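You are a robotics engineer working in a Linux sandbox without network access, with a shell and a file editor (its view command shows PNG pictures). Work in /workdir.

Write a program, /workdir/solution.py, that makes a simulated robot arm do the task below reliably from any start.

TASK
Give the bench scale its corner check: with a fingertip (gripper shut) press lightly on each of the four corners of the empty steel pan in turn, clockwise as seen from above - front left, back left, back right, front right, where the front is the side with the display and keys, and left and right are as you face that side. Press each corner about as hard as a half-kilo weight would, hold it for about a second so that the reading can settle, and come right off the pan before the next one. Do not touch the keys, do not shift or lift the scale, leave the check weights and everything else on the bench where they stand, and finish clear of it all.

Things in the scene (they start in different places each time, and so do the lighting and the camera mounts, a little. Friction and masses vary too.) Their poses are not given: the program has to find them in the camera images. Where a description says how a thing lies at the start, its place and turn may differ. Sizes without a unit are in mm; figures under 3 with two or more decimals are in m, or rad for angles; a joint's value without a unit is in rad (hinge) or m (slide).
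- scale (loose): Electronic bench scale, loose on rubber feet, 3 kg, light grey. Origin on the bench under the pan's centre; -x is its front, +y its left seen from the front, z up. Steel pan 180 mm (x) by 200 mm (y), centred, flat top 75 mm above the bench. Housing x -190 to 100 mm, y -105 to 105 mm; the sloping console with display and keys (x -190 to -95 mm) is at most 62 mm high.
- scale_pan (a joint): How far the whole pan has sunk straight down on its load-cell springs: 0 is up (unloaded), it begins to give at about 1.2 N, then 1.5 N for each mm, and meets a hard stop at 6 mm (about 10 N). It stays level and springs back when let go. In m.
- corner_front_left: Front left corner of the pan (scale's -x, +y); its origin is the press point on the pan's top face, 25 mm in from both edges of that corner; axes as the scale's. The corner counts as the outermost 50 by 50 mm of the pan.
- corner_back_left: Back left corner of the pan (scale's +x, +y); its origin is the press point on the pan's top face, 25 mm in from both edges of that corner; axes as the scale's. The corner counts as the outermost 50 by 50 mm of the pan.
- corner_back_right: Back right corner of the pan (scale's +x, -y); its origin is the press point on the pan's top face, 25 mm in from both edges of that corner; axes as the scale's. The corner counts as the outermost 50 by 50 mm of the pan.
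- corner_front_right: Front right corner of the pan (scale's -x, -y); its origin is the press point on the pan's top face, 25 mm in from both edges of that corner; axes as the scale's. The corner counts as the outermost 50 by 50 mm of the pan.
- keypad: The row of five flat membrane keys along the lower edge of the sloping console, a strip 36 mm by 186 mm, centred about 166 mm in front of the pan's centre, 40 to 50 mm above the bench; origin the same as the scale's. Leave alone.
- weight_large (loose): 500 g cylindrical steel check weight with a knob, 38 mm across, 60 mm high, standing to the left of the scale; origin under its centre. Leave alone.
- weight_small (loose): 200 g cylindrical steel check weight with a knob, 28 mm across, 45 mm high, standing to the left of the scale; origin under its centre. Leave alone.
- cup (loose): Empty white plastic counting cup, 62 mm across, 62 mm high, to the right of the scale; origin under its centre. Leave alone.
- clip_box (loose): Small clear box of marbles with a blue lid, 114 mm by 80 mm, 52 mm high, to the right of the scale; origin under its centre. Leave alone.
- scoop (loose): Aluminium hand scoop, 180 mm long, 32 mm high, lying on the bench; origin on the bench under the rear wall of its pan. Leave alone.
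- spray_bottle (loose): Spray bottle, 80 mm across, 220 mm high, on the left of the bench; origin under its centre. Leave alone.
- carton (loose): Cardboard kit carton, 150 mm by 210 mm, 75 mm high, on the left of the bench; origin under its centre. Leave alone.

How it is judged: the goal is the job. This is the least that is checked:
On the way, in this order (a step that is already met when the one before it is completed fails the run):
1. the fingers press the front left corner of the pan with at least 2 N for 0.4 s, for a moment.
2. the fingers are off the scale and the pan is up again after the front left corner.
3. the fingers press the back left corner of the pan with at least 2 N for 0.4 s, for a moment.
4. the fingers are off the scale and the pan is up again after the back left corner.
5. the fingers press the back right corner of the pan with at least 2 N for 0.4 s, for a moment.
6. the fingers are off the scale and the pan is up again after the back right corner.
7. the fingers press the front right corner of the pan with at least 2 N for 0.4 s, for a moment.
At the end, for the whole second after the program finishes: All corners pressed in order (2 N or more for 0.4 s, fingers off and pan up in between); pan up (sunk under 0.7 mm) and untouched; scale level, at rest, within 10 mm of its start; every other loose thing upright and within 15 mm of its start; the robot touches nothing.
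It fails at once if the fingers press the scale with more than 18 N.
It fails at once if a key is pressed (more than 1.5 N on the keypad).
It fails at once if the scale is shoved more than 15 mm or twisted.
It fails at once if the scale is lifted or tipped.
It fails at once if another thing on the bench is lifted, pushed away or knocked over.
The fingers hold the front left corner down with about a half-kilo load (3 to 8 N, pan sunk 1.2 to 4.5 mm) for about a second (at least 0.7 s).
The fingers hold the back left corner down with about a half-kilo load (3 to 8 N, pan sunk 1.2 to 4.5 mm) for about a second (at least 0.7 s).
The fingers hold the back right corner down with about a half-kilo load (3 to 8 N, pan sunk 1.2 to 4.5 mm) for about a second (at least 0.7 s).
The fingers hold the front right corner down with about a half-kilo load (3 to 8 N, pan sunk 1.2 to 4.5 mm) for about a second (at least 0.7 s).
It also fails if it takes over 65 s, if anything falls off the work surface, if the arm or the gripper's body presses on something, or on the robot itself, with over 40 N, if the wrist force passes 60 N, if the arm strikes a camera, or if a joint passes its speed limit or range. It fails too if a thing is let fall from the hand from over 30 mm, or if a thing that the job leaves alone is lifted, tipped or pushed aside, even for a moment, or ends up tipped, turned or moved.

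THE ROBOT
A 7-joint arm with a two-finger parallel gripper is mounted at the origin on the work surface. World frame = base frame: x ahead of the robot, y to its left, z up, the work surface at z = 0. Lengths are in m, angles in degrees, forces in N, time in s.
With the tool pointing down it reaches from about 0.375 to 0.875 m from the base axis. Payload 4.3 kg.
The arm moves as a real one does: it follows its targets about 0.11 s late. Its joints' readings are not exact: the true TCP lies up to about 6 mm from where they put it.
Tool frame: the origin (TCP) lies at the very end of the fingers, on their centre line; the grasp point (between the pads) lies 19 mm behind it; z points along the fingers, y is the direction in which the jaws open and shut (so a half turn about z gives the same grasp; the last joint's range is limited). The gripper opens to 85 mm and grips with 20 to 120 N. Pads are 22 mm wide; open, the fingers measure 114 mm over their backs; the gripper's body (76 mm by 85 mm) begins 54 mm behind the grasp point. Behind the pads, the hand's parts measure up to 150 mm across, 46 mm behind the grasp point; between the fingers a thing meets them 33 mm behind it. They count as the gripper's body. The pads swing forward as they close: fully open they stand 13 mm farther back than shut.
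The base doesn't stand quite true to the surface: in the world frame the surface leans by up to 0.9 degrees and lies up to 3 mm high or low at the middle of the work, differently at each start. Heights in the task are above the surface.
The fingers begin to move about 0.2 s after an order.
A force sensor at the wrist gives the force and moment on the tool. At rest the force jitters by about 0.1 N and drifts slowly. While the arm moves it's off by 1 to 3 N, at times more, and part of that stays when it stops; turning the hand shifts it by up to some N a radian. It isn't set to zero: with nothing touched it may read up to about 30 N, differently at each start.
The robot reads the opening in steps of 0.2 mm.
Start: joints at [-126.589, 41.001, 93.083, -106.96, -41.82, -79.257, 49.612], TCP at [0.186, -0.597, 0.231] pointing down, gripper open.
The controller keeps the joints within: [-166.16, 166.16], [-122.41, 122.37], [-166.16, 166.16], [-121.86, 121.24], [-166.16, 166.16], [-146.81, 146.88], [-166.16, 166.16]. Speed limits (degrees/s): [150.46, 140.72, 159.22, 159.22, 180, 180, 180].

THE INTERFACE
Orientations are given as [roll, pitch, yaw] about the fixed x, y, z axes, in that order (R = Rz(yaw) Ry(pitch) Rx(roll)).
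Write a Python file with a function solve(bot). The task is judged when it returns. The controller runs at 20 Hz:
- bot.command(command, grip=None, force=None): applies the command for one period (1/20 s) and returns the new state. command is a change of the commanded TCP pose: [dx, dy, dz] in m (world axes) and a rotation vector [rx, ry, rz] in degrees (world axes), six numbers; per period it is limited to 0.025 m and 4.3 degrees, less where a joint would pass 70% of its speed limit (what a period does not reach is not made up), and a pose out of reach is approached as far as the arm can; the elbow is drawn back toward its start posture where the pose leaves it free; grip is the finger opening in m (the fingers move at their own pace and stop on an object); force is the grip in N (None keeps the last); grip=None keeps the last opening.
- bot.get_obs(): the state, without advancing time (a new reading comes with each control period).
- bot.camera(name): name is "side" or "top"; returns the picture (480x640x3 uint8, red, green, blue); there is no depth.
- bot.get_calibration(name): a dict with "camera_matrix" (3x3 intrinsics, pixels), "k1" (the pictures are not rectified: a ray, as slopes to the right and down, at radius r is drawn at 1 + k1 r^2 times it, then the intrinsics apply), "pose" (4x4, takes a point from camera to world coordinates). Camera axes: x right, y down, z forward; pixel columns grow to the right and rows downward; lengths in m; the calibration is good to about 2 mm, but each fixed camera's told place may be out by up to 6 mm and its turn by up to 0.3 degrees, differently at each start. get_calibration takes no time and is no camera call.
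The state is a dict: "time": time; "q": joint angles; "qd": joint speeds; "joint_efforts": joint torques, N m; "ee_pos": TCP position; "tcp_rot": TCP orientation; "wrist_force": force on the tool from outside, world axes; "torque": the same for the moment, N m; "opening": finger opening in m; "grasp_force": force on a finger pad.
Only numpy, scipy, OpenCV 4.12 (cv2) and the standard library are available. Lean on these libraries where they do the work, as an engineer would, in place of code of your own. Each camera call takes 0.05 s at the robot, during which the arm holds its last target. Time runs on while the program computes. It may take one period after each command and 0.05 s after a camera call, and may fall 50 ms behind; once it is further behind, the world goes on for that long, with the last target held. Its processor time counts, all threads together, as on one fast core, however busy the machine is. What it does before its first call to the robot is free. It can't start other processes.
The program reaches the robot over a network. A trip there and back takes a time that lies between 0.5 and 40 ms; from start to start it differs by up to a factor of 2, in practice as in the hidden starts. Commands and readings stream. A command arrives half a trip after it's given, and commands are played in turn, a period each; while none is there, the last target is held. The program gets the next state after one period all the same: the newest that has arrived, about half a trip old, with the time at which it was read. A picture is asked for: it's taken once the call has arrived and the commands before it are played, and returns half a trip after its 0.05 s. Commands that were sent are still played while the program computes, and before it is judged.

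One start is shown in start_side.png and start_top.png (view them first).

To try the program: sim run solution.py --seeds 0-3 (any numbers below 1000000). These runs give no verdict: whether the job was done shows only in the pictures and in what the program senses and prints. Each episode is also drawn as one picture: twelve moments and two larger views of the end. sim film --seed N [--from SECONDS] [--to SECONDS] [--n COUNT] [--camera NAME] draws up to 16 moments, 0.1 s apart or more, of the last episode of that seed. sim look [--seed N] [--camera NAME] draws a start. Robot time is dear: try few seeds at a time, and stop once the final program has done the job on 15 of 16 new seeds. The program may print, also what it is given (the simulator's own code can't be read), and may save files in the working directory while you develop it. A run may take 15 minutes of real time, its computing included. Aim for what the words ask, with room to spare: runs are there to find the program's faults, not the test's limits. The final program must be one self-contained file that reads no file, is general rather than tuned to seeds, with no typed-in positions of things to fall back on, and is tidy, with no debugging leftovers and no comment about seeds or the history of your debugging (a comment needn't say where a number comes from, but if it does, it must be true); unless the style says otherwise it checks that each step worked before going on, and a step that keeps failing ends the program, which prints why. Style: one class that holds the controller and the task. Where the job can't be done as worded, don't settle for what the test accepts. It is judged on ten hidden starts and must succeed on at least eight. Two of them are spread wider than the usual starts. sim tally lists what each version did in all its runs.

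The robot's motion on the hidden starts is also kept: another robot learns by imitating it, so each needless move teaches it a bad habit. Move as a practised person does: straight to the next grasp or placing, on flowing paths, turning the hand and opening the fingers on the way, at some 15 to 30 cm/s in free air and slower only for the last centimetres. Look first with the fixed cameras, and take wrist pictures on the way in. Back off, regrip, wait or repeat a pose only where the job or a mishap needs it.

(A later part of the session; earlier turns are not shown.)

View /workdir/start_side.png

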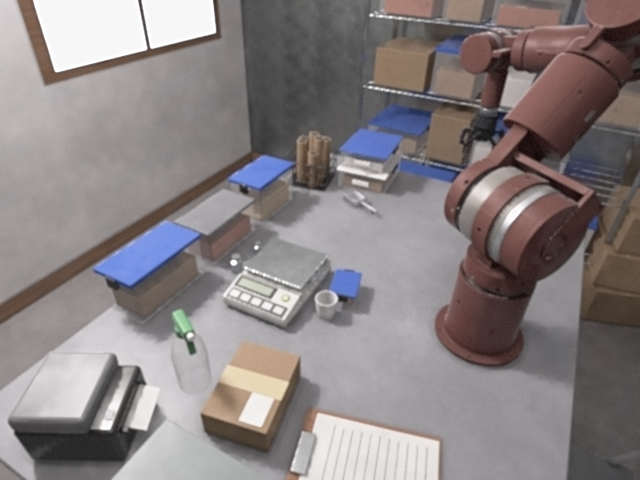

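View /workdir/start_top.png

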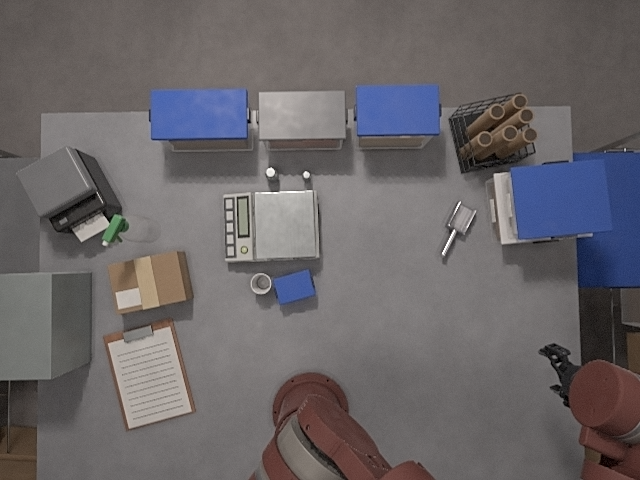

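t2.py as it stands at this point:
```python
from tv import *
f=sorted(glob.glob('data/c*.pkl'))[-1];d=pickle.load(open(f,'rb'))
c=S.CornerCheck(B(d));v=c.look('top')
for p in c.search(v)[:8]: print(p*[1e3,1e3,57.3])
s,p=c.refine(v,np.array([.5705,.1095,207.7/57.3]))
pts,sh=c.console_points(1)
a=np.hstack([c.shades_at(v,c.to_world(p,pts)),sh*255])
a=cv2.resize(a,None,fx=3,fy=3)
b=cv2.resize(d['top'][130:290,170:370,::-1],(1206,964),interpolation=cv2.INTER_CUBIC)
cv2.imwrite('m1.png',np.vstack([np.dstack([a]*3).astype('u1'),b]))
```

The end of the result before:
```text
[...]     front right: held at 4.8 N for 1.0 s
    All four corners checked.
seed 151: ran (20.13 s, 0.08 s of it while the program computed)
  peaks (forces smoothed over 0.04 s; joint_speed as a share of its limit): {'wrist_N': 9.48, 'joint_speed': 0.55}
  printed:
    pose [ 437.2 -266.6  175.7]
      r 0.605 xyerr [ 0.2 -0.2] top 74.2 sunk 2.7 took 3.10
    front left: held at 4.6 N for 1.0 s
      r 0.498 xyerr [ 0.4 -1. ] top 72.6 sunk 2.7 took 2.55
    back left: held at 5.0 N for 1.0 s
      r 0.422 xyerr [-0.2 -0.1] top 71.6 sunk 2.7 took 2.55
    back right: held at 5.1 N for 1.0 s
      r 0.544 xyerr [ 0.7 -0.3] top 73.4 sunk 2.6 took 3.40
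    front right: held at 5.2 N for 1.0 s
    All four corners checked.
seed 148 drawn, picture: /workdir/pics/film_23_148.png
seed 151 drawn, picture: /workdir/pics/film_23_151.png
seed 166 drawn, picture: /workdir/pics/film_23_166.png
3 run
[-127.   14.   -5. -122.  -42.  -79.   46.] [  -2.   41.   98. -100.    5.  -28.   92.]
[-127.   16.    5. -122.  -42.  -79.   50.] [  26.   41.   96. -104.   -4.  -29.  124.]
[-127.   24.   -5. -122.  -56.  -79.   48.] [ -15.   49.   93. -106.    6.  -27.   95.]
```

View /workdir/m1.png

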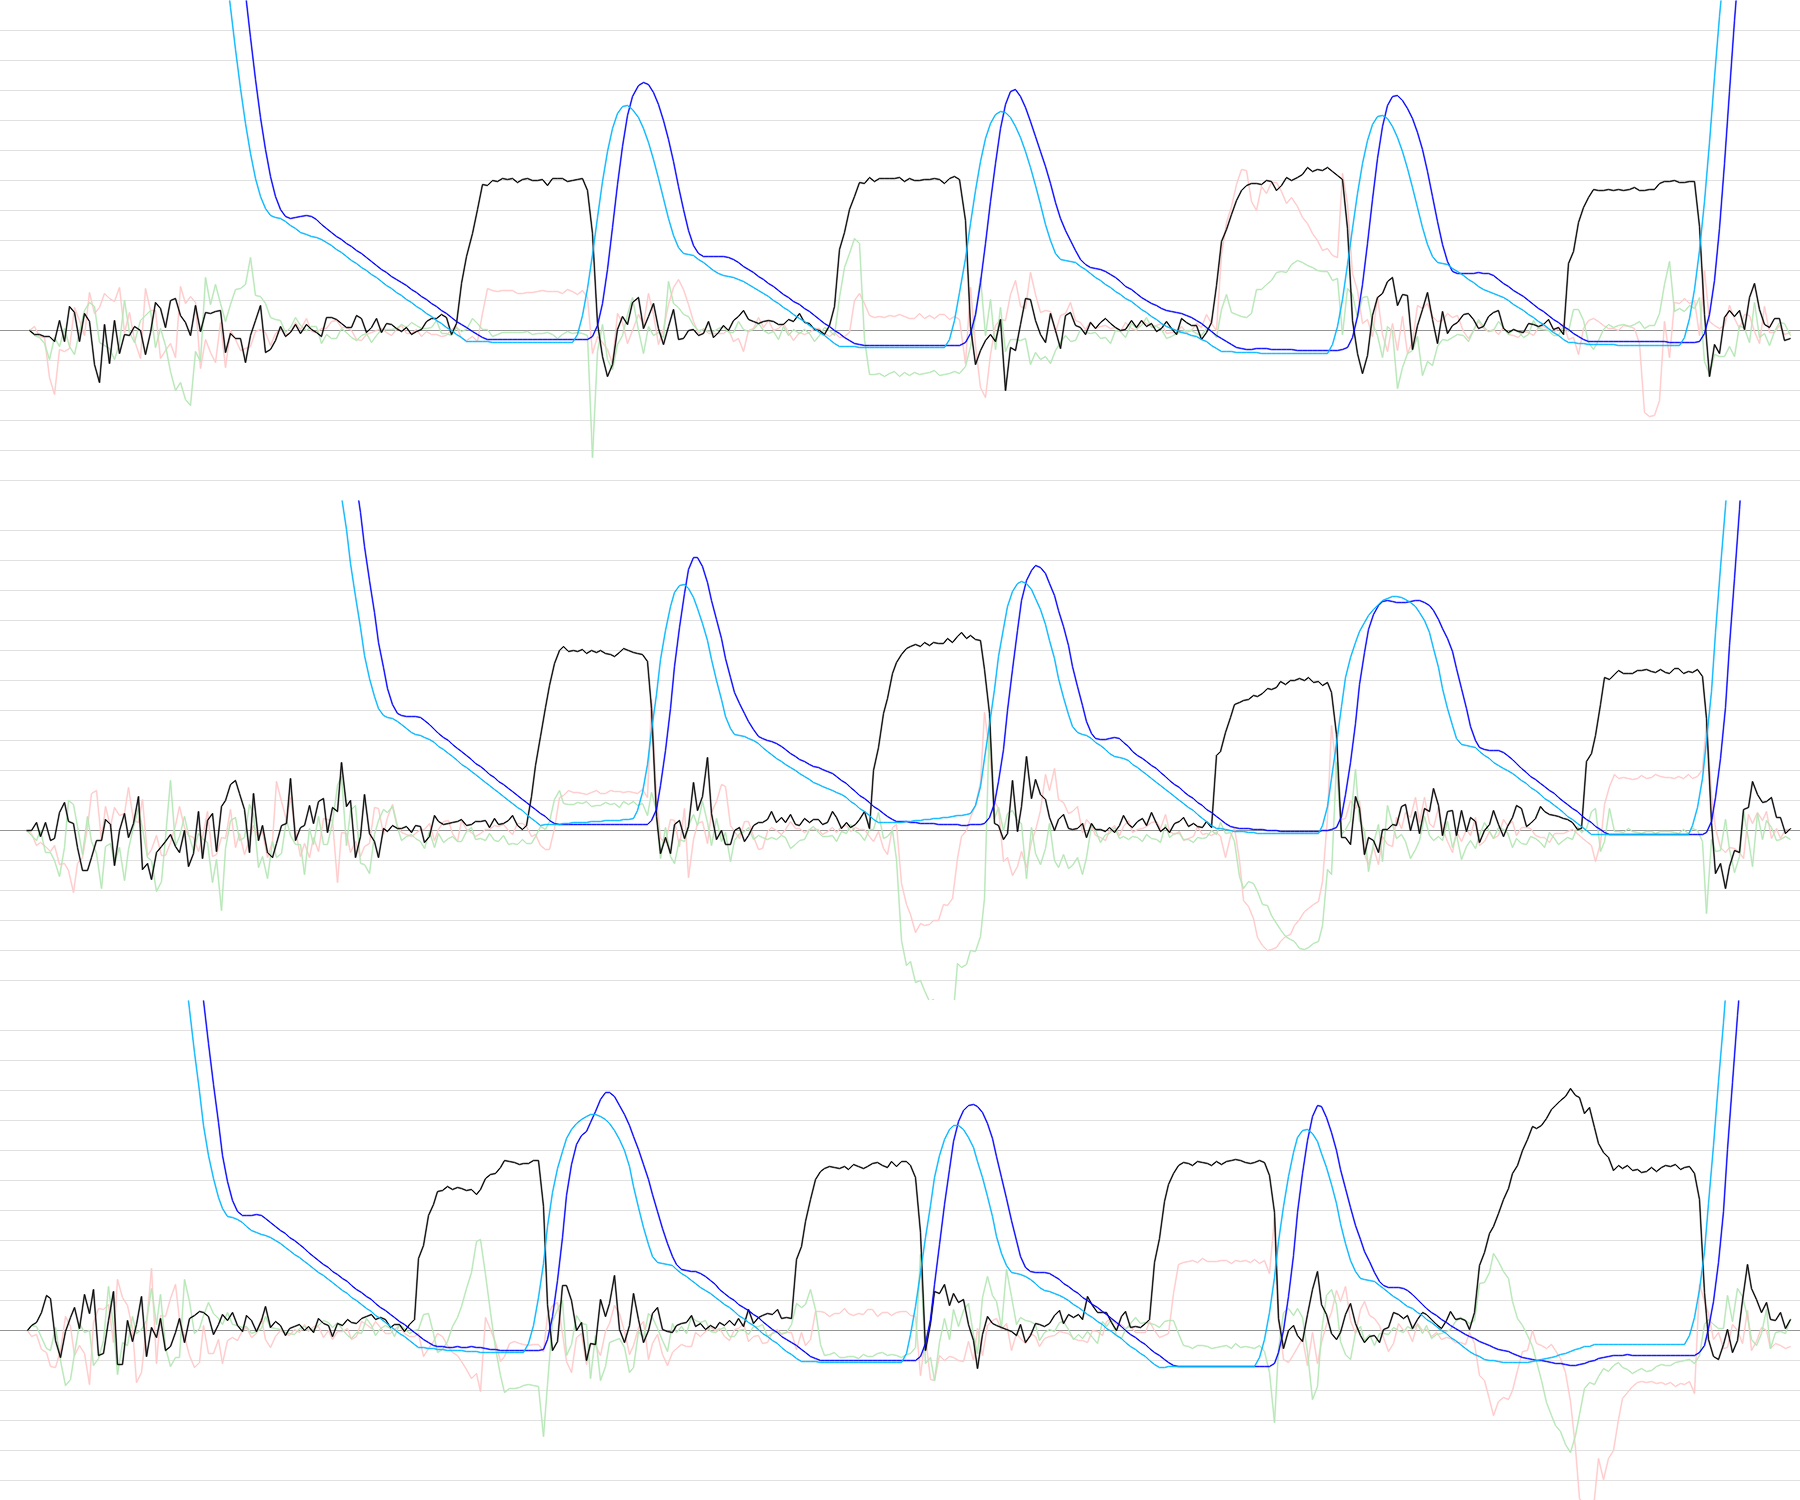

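```bash
cd /workdir; cat > mock.py <<'E'
import numpy as np,pickle,glob,solution as S
d=pickle.load(open(sorted(glob.glob('data/c*.pkl'))[1],'rb'))
class M:
    def __init__(s,top,k=1500,blind=0):s.q=[d['obs']['ee_pos']]*4;s.top=top;s.k=k;s.t=0;s.blind=blind;s.mx=0
    def get_obs(s):
        p=s.q[-4];f=0 if p[2]>s.top else 1.2+s.k*(s.top-p[2]);s.mx=max(s.mx,f)
        return dict(d['obs'],ee_pos=p,wrist_force=np.array([1,2,f-9.]),opening=0.,time=s.t)
    def command(s,c,**k):s.q.append(s.q[-1]+c[:3]);s.t+=.05;return s.get_obs()
    def camera(s,n):return d[n]*(1-s.blind)
    def get_calibration(s,n):return d[n+'_cal']
for a in ((.087,),(.063,),(0.0,),(.075,1500,1)):
    m=M(*a);S.solve(m);print('--',a,round(m.t,1),round(m.mx,1),m.q[-1].round(3))
E
python3 mock.py; sed -n 1,105p solution.py; sed -n '/# ---- Moving/,$p' solution.py; awk 'length>105' solution.py
```

```text
front left: held at 4.7 N for 1.0 s
back left: held at 5.2 N for 1.0 s
back right: held at 5.2 N for 1.0 s
front right: held at 5.2 N for 1.0 s
All four corners checked.
-- (0.087,) 17.2 5.3 [ 0.485 -0.105  0.187]
front left: held at 4.7 N for 1.0 s
back left: held at 5.2 N for 1.0 s
back right: held at 5.2 N for 1.0 s
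front right: held at 5.2 N for 1.0 s
All four corners checked.
-- (0.063,) 19.2 5.3 [ 0.485 -0.105  0.163]
front left: the pan was not felt at its height
front left: the pan was not felt at its height
front left: the pan was not felt at its height
Stopped: the front left corner could not be pressed in 3 tries.
-- (0.0,) 16.8 0 [0.543 0.034 0.175]
Stopped: the scale's console was not found in the top picture.
-- (0.075, 1500, 1) 0 0 [ 0.186 -0.596  0.231]
"""Corner check of a bench scale: press the four corners of its pan in turn.

The scale is found in the fixed cameras by matching a drawing of its console.
Each corner is then pressed by feel, with the wrist force sensor zeroed on the
way down. Lengths are in m, forces in N and times in s, unless noted.
"""
from collections import deque

import cv2
import numpy as np
from scipy.interpolate import BPoly, interp1d
from scipy.optimize import minimize
from scipy.spatial.transform import Rotation

PERIOD = 0.05
UP = np.array([0.0, 0.0, 1.0])

# The scale, in its own frame.
PAN_TOP = 0.075
PAN_PRELOAD, PAN_STIFFNESS = 1.2, 1500.0
CONSOLE_X, CONSOLE_Z = -0.144, 0.050
CORNERS = {"front left": (-0.065, 0.075), "back left": (0.065, 0.075),
           "back right": (0.065, -0.075), "front right": (-0.065, -0.075)}

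# Seeing.
CELL = 0.005                    # grid of the coarse search
PATTERN_HALF = 22               # cells from a search pattern's centre to its edge
LEAST_MATCH = 0.55
VIEWS_AGREE = 0.025
CAMERA_ERROR, BENCH_ERROR = 0.004, 0.003

# Moving.
TRAVEL_SPEED, FEEL_SPEED = 0.28, 0.012
SPEED_UP, SLOW_DOWN = 0.7, 0.4
# Near the base the arm comes inward only by swinging its elbow: radii, inward speeds.
INWARD_LIMIT = (0.45, 0.50, 0.56, 0.64), (0.15, 0.10, 0.10, 0.20)
ELBOW_ROOM = 0.55               # radius that the long reach keeps to on its way
WRIST_BEARING = 20.0            # degrees; further left, the hand turns to spare the last joint
FIRST_HOVER, HOVER = 0.019, 0.012
CLEARANCE = 0.10
OUT_OF_STEP = 0.003             # beyond this, commands were lost to the joints' limits
SHUT = 0.003
BUMP = 15.0

# Pressing.
LOAD, LOAD_GAIN, LOAD_SLACK = 5.0, 0.35, 0.2
LEAST_LOAD, MOST_LOAD = 3.6, 6.8    # what counts toward the hold
STEER_GAIN, STEER_SLACK, ON_SPOT = 0.15, 0.002, 0.008
DRAG_GIVE, DRAG_SLACK = 2e-5, 1.0   # m per N each period; N
TOUCH, OVERLOAD = 2.0, 11.0
HOLD_TIME, PRESS_TIMEOUT = 1.0, 10.0
# A sticking joint lets the target run ahead, then catches up: leads, shares of the speed.
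EASE_OFF = (0.0022, 0.0032), (1.0, 0.3)
LAG_PERIODS = 3
TRIES = 3


class StepFailed(Exception):
    """A step could not be done; the message says why."""


class CornerCheck:
    """Finds the scale, then presses each corner of its pan with a half-kilo load."""

    def __init__(self, bot):
        self.bot = bot
        self.drawing = self.draw_console()
        self.patterns = self.turned_patterns()
        self.state = bot.get_obs()
        self.target = np.array(self.state["ee_pos"], float)
        self.unloaded = deque([self.state["wrist_force"]], maxlen=13)

    # ---- The task

    def run(self):
        pose = self.find_scale()
        corners = self.to_world(pose, np.array([[*xy, PAN_TOP] for xy in CORNERS.values()]))
        leftmost = np.degrees(np.arctan2(corners[:, 1], corners[:, 0]).max())
        pan_top = None
        for name, corner in zip(CORNERS, corners):
            if pan_top is None:
                hover = FIRST_HOVER
                self.reach(corner + hover * UP, turn=max(0.0, leftmost - WRIST_BEARING))
            else:
                hover, corner[2] = HOVER, pan_top
                self.hop(corner + hover * UP, pan_top)
            pan_top = self.check_corner(name, corner, hover)
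        self.withdraw(pan_top)
        print("All four corners checked.")

    def check_corner(self, name, corner, hover):
        """Presses a corner, again if it went wrong; returns the pan's height there."""
        for _ in range(TRIES):
            try:
                load, pan_top = self.press(corner, lowest=corner[2] - hover)
            except StepFailed as fault:
                print(f"{name}: {fault}")
                self.rise(corner[2] + hover)
            else:
                print(f"{name}: held at {load:.1f} N for {HOLD_TIME:.1f} s")
                return pan_top
        self.rise(corner[2] + CLEARANCE)
        raise StepFailed(f"the {name} corner could not be pressed in {TRIES} tries")

    # ---- Seeing
    # ---- Moving

    def step(self, move, turn=0.0):
        """One control period with the gripper shut; turn is in degrees about the vertical."""
        self.state = self.bot.command([*move, 0.0, 0.0, turn], grip=0.0)
        self.target = self.target + move

    @staticmethod
    def plan(controls, end_speed):
        """One point per period along a Bezier curve that bends round the robot's base."""
        x, y, z = np.transpose(controls)
        polar = np.column_stack([np.hypot(x, y), np.arctan2(y, x), z])
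        radius, bearing, z = BPoly(polar[:, None], [0, 1])(np.linspace(0, 1, 200)).T
        path = np.column_stack([radius * np.cos(bearing), radius * np.sin(bearing), z])
        lengths = np.linalg.norm(np.diff(path, axis=0), axis=1)
        along = np.r_[0, np.cumsum(lengths)]

        inward = np.maximum(-np.gradient(radius, along), 1e-6)
        limit = np.minimum(TRAVEL_SPEED, np.interp(radius, *INWARD_LIMIT) / inward)
        limit[0], limit[-1] = FEEL_SPEED, end_speed
        ahead = along[None, :] - along[:, None]
        change = 2 * np.maximum(SLOW_DOWN * ahead, -SPEED_UP * ahead)
        speed = np.sqrt((limit ** 2 + change).min(axis=1))

        times = np.r_[0, np.cumsum(2 * lengths / (speed[1:] + speed[:-1]))]
        ticks = np.linspace(0, times[-1], int(np.ceil(times[-1] / PERIOD)) + 1)
        return interp1d(times, path, axis=0)(ticks[1:])

    def glide(self, controls, end_speed=FEEL_SPEED, turn=0.0):
        """Follows a curve on from where the hand stands, stopping if it bumps into anything."""
        if np.linalg.norm(self.target - self.state["ee_pos"]) > OUT_OF_STEP:
            self.target = np.array(self.state["ee_pos"], float)
        points = self.plan([self.target, *controls], end_speed)
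        force = np.array(self.state["wrist_force"])
        for point in points:
            self.step(point - self.target, turn / len(points))
            self.unloaded.append(self.state["wrist_force"])
            if np.linalg.norm(self.state["wrist_force"] - force) > BUMP:
                self.step(self.state["ee_pos"] - self.target)
                raise StepFailed("the hand bumped into something on its way")

    def reach(self, goal, turn):
        """From the start to just over the first corner, shutting the fingers on the way."""
        midway = np.append((self.target[:2] + goal[:2]) / 2, self.target[2])
        midway[:2] *= max(1.0, ELBOW_ROOM / np.linalg.norm(midway[:2]))
        self.glide([midway, goal + CLEARANCE * UP, goal], turn=turn)
        for _ in range(round(1.5 / PERIOD)):
            if self.state["opening"] < SHUT:
                return
            self.step(np.zeros(3))
        raise StepFailed("the gripper did not shut")

    def hop(self, goal, pan_top):
        """Straight up off the pan and over to just above the next corner."""
        self.glide([self.target + 0.05 * UP, goal + 0.035 * UP, goal])
        self.confirm_off(pan_top)

    def rise(self, height):
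        """Straight up, coming to rest at a height."""
        here = self.state["ee_pos"]
        self.glide([here + max(height - here[2], 0.005) * UP], end_speed=0.0)
        for _ in range(LAG_PERIODS + 1):
            self.step(np.zeros(3))

    def withdraw(self, pan_top):
        self.rise(pan_top + CLEARANCE)
        self.confirm_off(pan_top)

    def confirm_off(self, pan_top):
        if self.state["ee_pos"][2] < pan_top + 0.004:
            raise StepFailed("the fingers did not come off the pan")

    # ---- Pressing

    @staticmethod
    def beyond(value, slack):
        """The part of a value that exceeds a slack either way."""
        return value - np.clip(value, -slack, slack)

    def press(self, corner, lowest):
        """Feels down to the pan and holds the load on it: (mean load, height of the pan)."""
        under_way = deque([0.0], maxlen=LAG_PERIODS)    # descents the arm has yet to make
        held = []
        for period in range(round(PRESS_TIMEOUT / PERIOD)):
            here = self.state["ee_pos"]
            force = self.state["wrist_force"] - np.median(self.unloaded, axis=0)
            load = force[2]
            if load > OVERLOAD:
                raise StepFailed(f"the load rose to {load:.0f} N")
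            if here[2] < lowest:
                raise StepFailed("the pan was not felt at its height")

            held = held + [load] if LEAST_LOAD < load < MOST_LOAD else []
            if len(held) * PERIOD >= HOLD_TIME:
                if np.linalg.norm(corner[:2] - here[:2]) > ON_SPOT:
                    raise StepFailed("the fingers missed the press point")
                return np.mean(held), here[2] + (load - PAN_PRELOAD) / PAN_STIFFNESS

            if load < TOUCH:
                # In the air: keep the sensor's zero fresh and steer to the press point.
                self.unloaded.append(self.state["wrist_force"])
                descent = FEEL_SPEED * PERIOD * np.interp(here[2] - self.target[2], *EASE_OFF)
                steering = STEER_GAIN if period > LAG_PERIODS else 0.0
                sideways = steering * self.beyond(corner[:2] - here[:2], STEER_SLACK)
            else:
                # On the pan: trim the load, and give way sideways so as not to drag.
                lacking = LOAD - load - PAN_STIFFNESS * sum(under_way)
                descent = LOAD_GAIN * self.beyond(lacking, LOAD_SLACK) / PAN_STIFFNESS
                sideways = DRAG_GIVE * self.beyond(force[:2], DRAG_SLACK)
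            under_way.append(descent)
            self.step(np.append(sideways, -descent))
        raise StepFailed("the load did not settle")


def solve(bot):
    cv2.setNumThreads(1)
    try:
        CornerCheck(bot).run()
    except StepFailed as fault:
        print(f"Stopped: {fault}.")
```

```bash
cd /workdir; python3 - <<'E'
s=open('solution.py').read()
a='''                # In the air: keep the sensor's zero fresh and steer to the press point.
                self.unloaded.append(self.state["wrist_force"])
'''
assert a in s
s=s.replace(a,'''                # Feeling down: keep the sensor's zero fresh and steer to the press point.
                if load < FREE:
                    self.unloaded.append(self.state["wrist_force"])
''').replace('TOUCH, OVERLOAD = 2.0, 11.0','FREE, TOUCH, OVERLOAD = 0.9, 2.0, 11.0')
open('solution.py','w').write(s)
E
sim run solution.py --seeds 5000-5007
```

```text
seed 5000: ran (19.87 s, 0.09 s of it while the program computed)
  peaks (forces smoothed over 0.04 s; joint_speed as a share of its limit): {'wrist_N': 7.01, 'joint_speed': 0.67}
  printed:
    front left: held at 5.1 N for 1.0 s
    back left: held at 4.8 N for 1.0 s
    back right: held at 5.2 N for 1.0 s
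    front right: held at 4.5 N for 1.0 s
    All four corners checked.
seed 5001: ran (20.03 s, 0.07 s of it while the program computed)
  peaks (forces smoothed over 0.04 s; joint_speed as a share of its limit): {'wrist_N': 5.38, 'joint_speed': 0.38}
  printed:
    front left: held at 5.1 N for 1.0 s
    back left: held at 4.7 N for 1.0 s
    back right: held at 4.7 N for 1.0 s
    front right: held at 4.6 N for 1.0 s
    All four corners checked.
seed 5002: ran (20.4 s, 0.07 s of it while the program computed)
  peaks (forces smoothed over 0.04 s; joint_speed as a share of its limit): {'wrist_N': 6.23, 'joint_speed': 0.47}
  printed:
    front left: held at 4.6 N for 1.0 s
    back left: held at 4.7 N for 1.0 s
    back right: held at 4.8 N for 1.0 s
    front right: held at 4.6 N for 1.0 s
    All four corners checked.
seed 5003: ran (20.24 s, 0.08 s of it while the program computed)
  peaks (forces smoothed over 0.04 s; joint_speed as a share of its limit): {'wrist_N': 8.28, 'joint_speed': 0.64}
  printed:
    front left: held at 5.6 N for 1.0 s
    back left: held at 4.8 N for 1.0 s
    back right: held at 5.2 N for 1.0 s
    front right: held at 5.1 N for 1.0 s
    All four corners checked.
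seed 5004: ran (20.43 s, 0.08 s of it while the program computed)
  peaks (forces smoothed over 0.04 s; joint_speed as a share of its limit): {'wrist_N': 5.74, 'joint_speed': 0.46}
  printed:
    front left: held at 5.2 N for 1.0 s
    back left: held at 4.8 N for 1.0 s
    back right: held at 5.1 N for 1.0 s
    front right: held at 4.7 N for 1.0 s
    All four corners checked.
seed 5005: ran (19.87 s, 0.07 s of it while the program computed)
  peaks (forces smoothed over 0.04 s; joint_speed as a share of its limit): {'wrist_N': 8.3, 'joint_speed': 0.65}
  printed:
    front left: held at 5.7 N for 1.0 s
    back left: held at 5.2 N for 1.0 s
    back right: held at 5.3 N for 1.0 s
    front right: held at 4.7 N for 1.0 s
    All four corners checked.
seed 5006: ran (20.67 s, 0.08 s of it while the program computed)
  peaks (forces smoothed over 0.04 s; joint_speed as a share of its limit): {'wrist_N': 6.29, 'joint_speed': 0.61}
  printed:
    front left: held at 5.4 N for 1.0 s
    back left: held at 4.6 N for 1.0 s
    back right: held at 4.7 N for 1.0 s
    front right: held at 5.1 N for 1.0 s
    All four corners checked.
seed 5007: ran (20.18 s, 0.07 s of it while the program computed)
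  peaks (forces smoothed over 0.04 s; joint_speed as a share of its limit): {'wrist_N': 7.05, 'joint_speed': 0.45}
  printed:
    front left: held at 4.6 N for 1.0 s
    back left: held at 4.7 N for 1.0 s
    back right: held at 5.2 N for 1.0 s
    front right: held at 4.8 N for 1.0 s
    All four corners checked.
seed 5000 drawn, picture: /workdir/pics/film_31_5000.png
seed 5001 drawn, picture: /workdir/pics/film_31_5001.png
seed 5002 drawn, picture: /workdir/pics/film_31_5002.png
seed 5003 drawn, picture: /workdir/pics/film_31_5003.png
seed 5004 drawn, picture: /workdir/pics/film_31_5004.png
seed 5005 drawn, picture: /workdir/pics/film_31_5005.png
seed 5006 drawn, picture: /workdir/pics/film_31_5006.png
seed 5007 drawn, picture: /workdir/pics/film_31_5007.png
8 run
```

```bash
cd /workdir; sim run solution.py --seeds 5008-5015 | grep -v drawn; sim tally; sim film --seed 5003 --from 4 --to 20 --n 16 --camera side; sim film --seed 5003 --from 0 --to 20 --n 2 --camera top
```

```text
seed 5008: ran (20.17 s, 0.08 s of it while the program computed)
  peaks (forces smoothed over 0.04 s; joint_speed as a share of its limit): {'wrist_N': 6.89, 'joint_speed': 0.66}
  printed:
    front left: held at 5.0 N for 1.0 s
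    back left: held at 4.7 N for 1.0 s
    back right: held at 5.1 N for 1.0 s
    front right: held at 4.6 N for 1.0 s
    All four corners checked.
seed 5009: ran (20.32 s, 0.07 s of it while the program computed)
  peaks (forces smoothed over 0.04 s; joint_speed as a share of its limit): {'wrist_N': 7.42, 'joint_speed': 0.49}
  printed:
    front left: held at 4.8 N for 1.0 s
    back left: held at 5.7 N for 1.0 s
    back right: held at 4.7 N for 1.0 s
    front right: held at 4.8 N for 1.0 s
    All four corners checked.
seed 5010: ran (18.76 s, 0.07 s of it while the program computed)
  peaks (forces smoothed over 0.04 s; joint_speed as a share of its limit): {'wrist_N': 5.26, 'joint_speed': 0.66}
  printed:
    front left: held at 4.8 N for 1.0 s
    back left: held at 5.1 N for 1.0 s
    back right: held at 4.7 N for 1.0 s
    front right: held at 5.1 N for 1.0 s
    All four corners checked.
seed 5011: ran (19.78 s, 0.07 s of it while the program computed)
  peaks (forces smoothed over 0.04 s; joint_speed as a share of its limit): {'wrist_N': 9.17, 'joint_speed': 0.4}
  printed:
    front left: held at 5.0 N for 1.0 s
    back left: held at 5.1 N for 1.0 s
    back right: held at 5.3 N for 1.0 s
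    front right: held at 5.6 N for 1.0 s
    All four corners checked.
seed 5012: ran (20.35 s, 0.07 s of it while the program computed)
  peaks (forces smoothed over 0.04 s; joint_speed as a share of its limit): {'wrist_N': 7.96, 'joint_speed': 0.45}
  printed:
    front left: held at 5.1 N for 1.0 s
    back left: held at 5.4 N for 1.0 s
    back right: held at 5.2 N for 1.0 s
    front right: held at 5.8 N for 1.0 s
    All four corners checked.
seed 5013: ran (19.88 s, 0.08 s of it while the program computed)
  peaks (forces smoothed over 0.04 s; joint_speed as a share of its limit): {'wrist_N': 7.7, 'joint_speed': 0.69}
  printed:
    front left: held at 5.8 N for 1.0 s
    back left: held at 5.2 N for 1.0 s
    back right: held at 4.6 N for 1.0 s
    front right: held at 5.0 N for 1.0 s
    All four corners checked.
seed 5014: ran (21.43 s, 0.07 s of it while the program computed)
  peaks (forces smoothed over 0.04 s; joint_speed as a share of its limit): {'wrist_N': 9.52, 'joint_speed': 0.51}
  printed:
    front left: held at 5.5 N for 1.0 s
    back left: held at 5.4 N for 1.0 s
    back right: held at 4.6 N for 1.0 s
    front right: held at 4.7 N for 1.0 s
    All four corners checked.
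seed 5015: ran (20.63 s, 0.08 s of it while the program computed)
  peaks (forces smoothed over 0.04 s; joint_speed as a share of its limit): {'wrist_N': 7.87, 'joint_speed': 0.69}
  printed:
    front left: held at 5.0 N for 1.0 s
    back left: held at 5.0 N for 1.0 s
    back right: held at 4.5 N for 1.0 s
    front right: held at 5.0 N for 1.0 s
    All four corners checked.
8 run
version 1, cap.py: 8 runs, on seeds 0-7; peak wrist force 0 N, highest fall 0 mm, largest shift of a thing to be left alone 0 mm
version 2, exp1.py: 2 runs, on seeds 1-2; peak wrist force 6 N, highest fall 0 mm, largest shift of a thing to be left alone 0 mm
version 3, dev.py: 4 runs, on seeds 1,112,151,166; peak wrist force 9 N, highest fall 0 mm, largest shift of a thing to be left alone 0 mm
version 4, dev.py: 4 runs, on seeds 1,148,151,166; peak wrist force 10 N, highest fall 0 mm, largest shift of a thing to be left alone 0 mm
version 5, dev.py: 2 runs, on seeds 148,166; peak wrist force 11 N, highest fall 0 mm, largest shift of a thing to be left alone 0 mm
version 6, dev.py: 3 runs, on seeds 148,151,166; peak wrist force 10 N, highest fall 0 mm, largest shift of a thing to be left alone 0 mm
version 7, solution.py as it stands: 16 runs, on seeds 5000-5015; peak wrist force 10 N, highest fall 0 mm, largest shift of a thing to be left alone 0 mm
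picture: /workdir/pics/part_0_5003.png
picture: /workdir/pics/part_1_5003.png
```

```bash
cd /workdir; python3 - <<'E'
import cv2,glob,numpy as np
F=[sorted(glob.glob(f'pics/film_*_{s}.png'))[-1] for s in range(5000,5016)]
a=[]
for f,s in zip(F,range(5000,5016)):
    im=cv2.imread(f)[675:,600:][90:370,80:480].copy();cv2.putText(im,str(s),(5,20),0,.6,(0,255,255),2);a.append(im)
cv2.imwrite('m1.png',np.vstack([np.hstack(a[i:i+4]) for i in range(0,16,4)]))
E
```

View /workdir/m1.png

View /workdir/pics/part_0_5003.png

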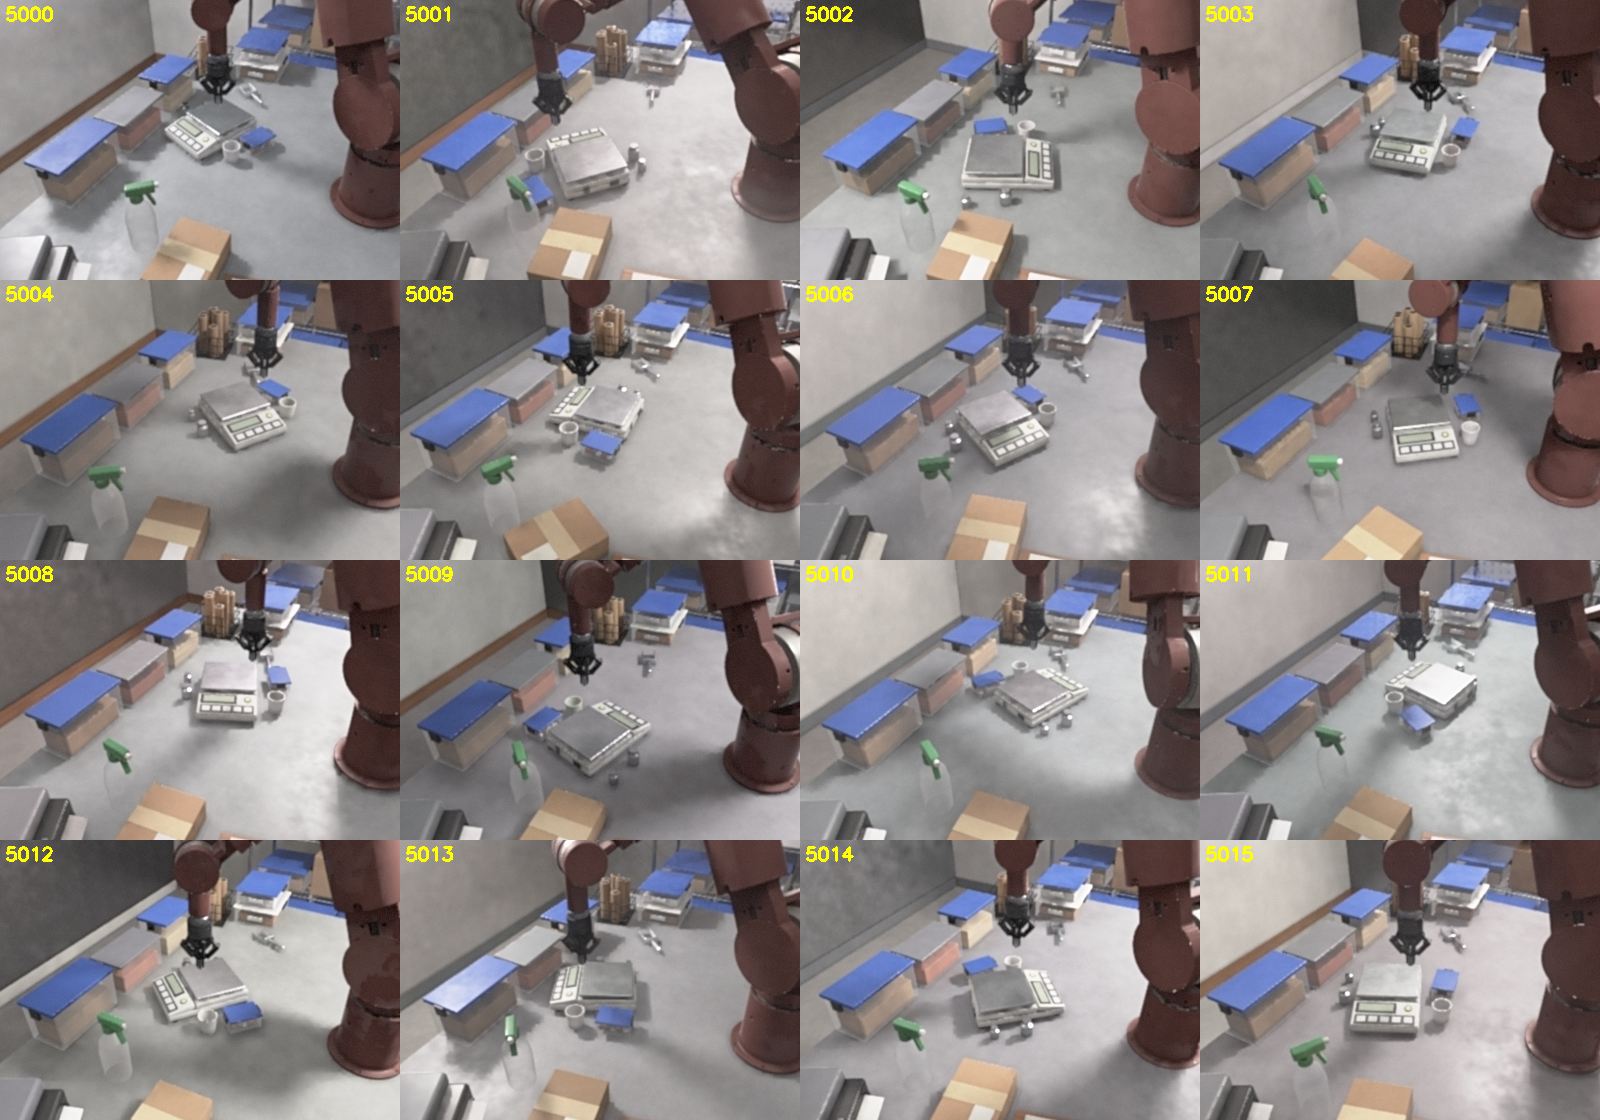

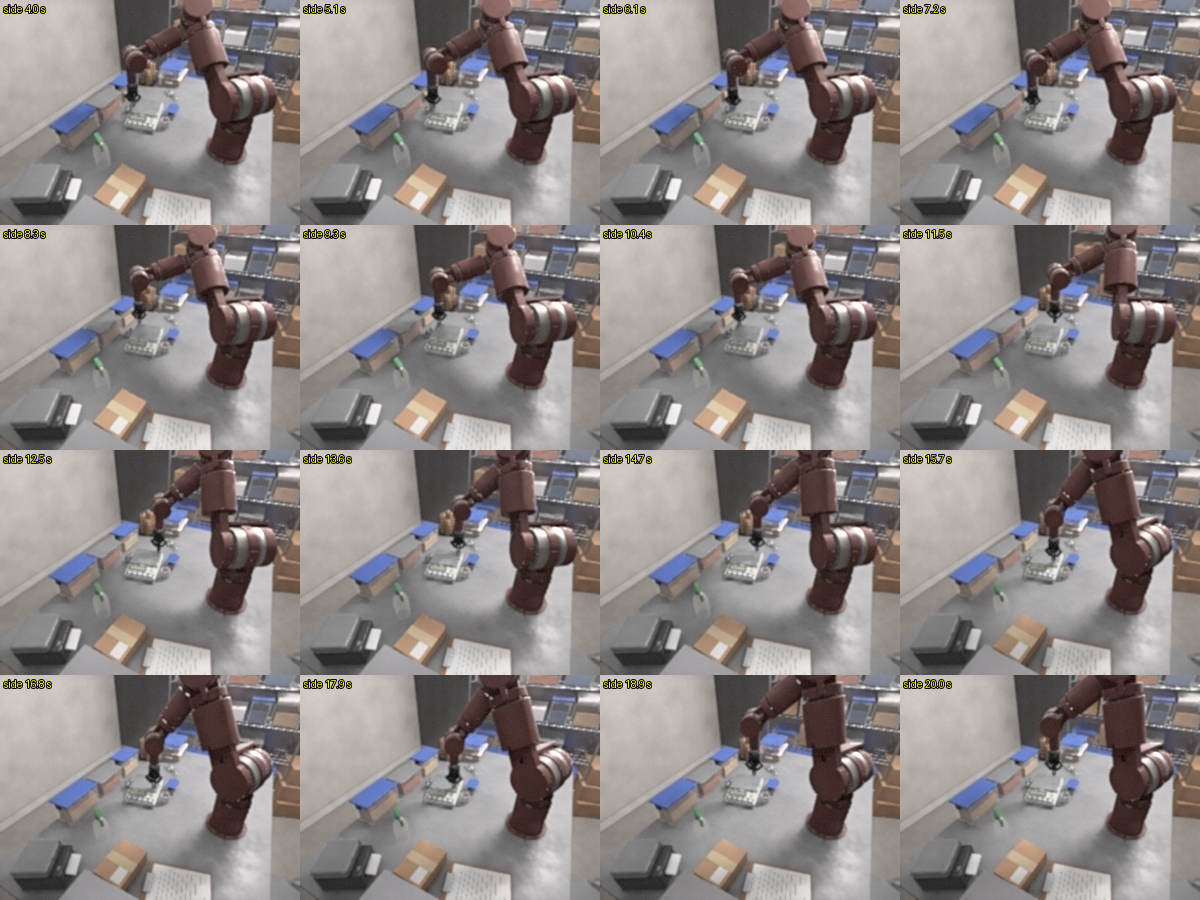

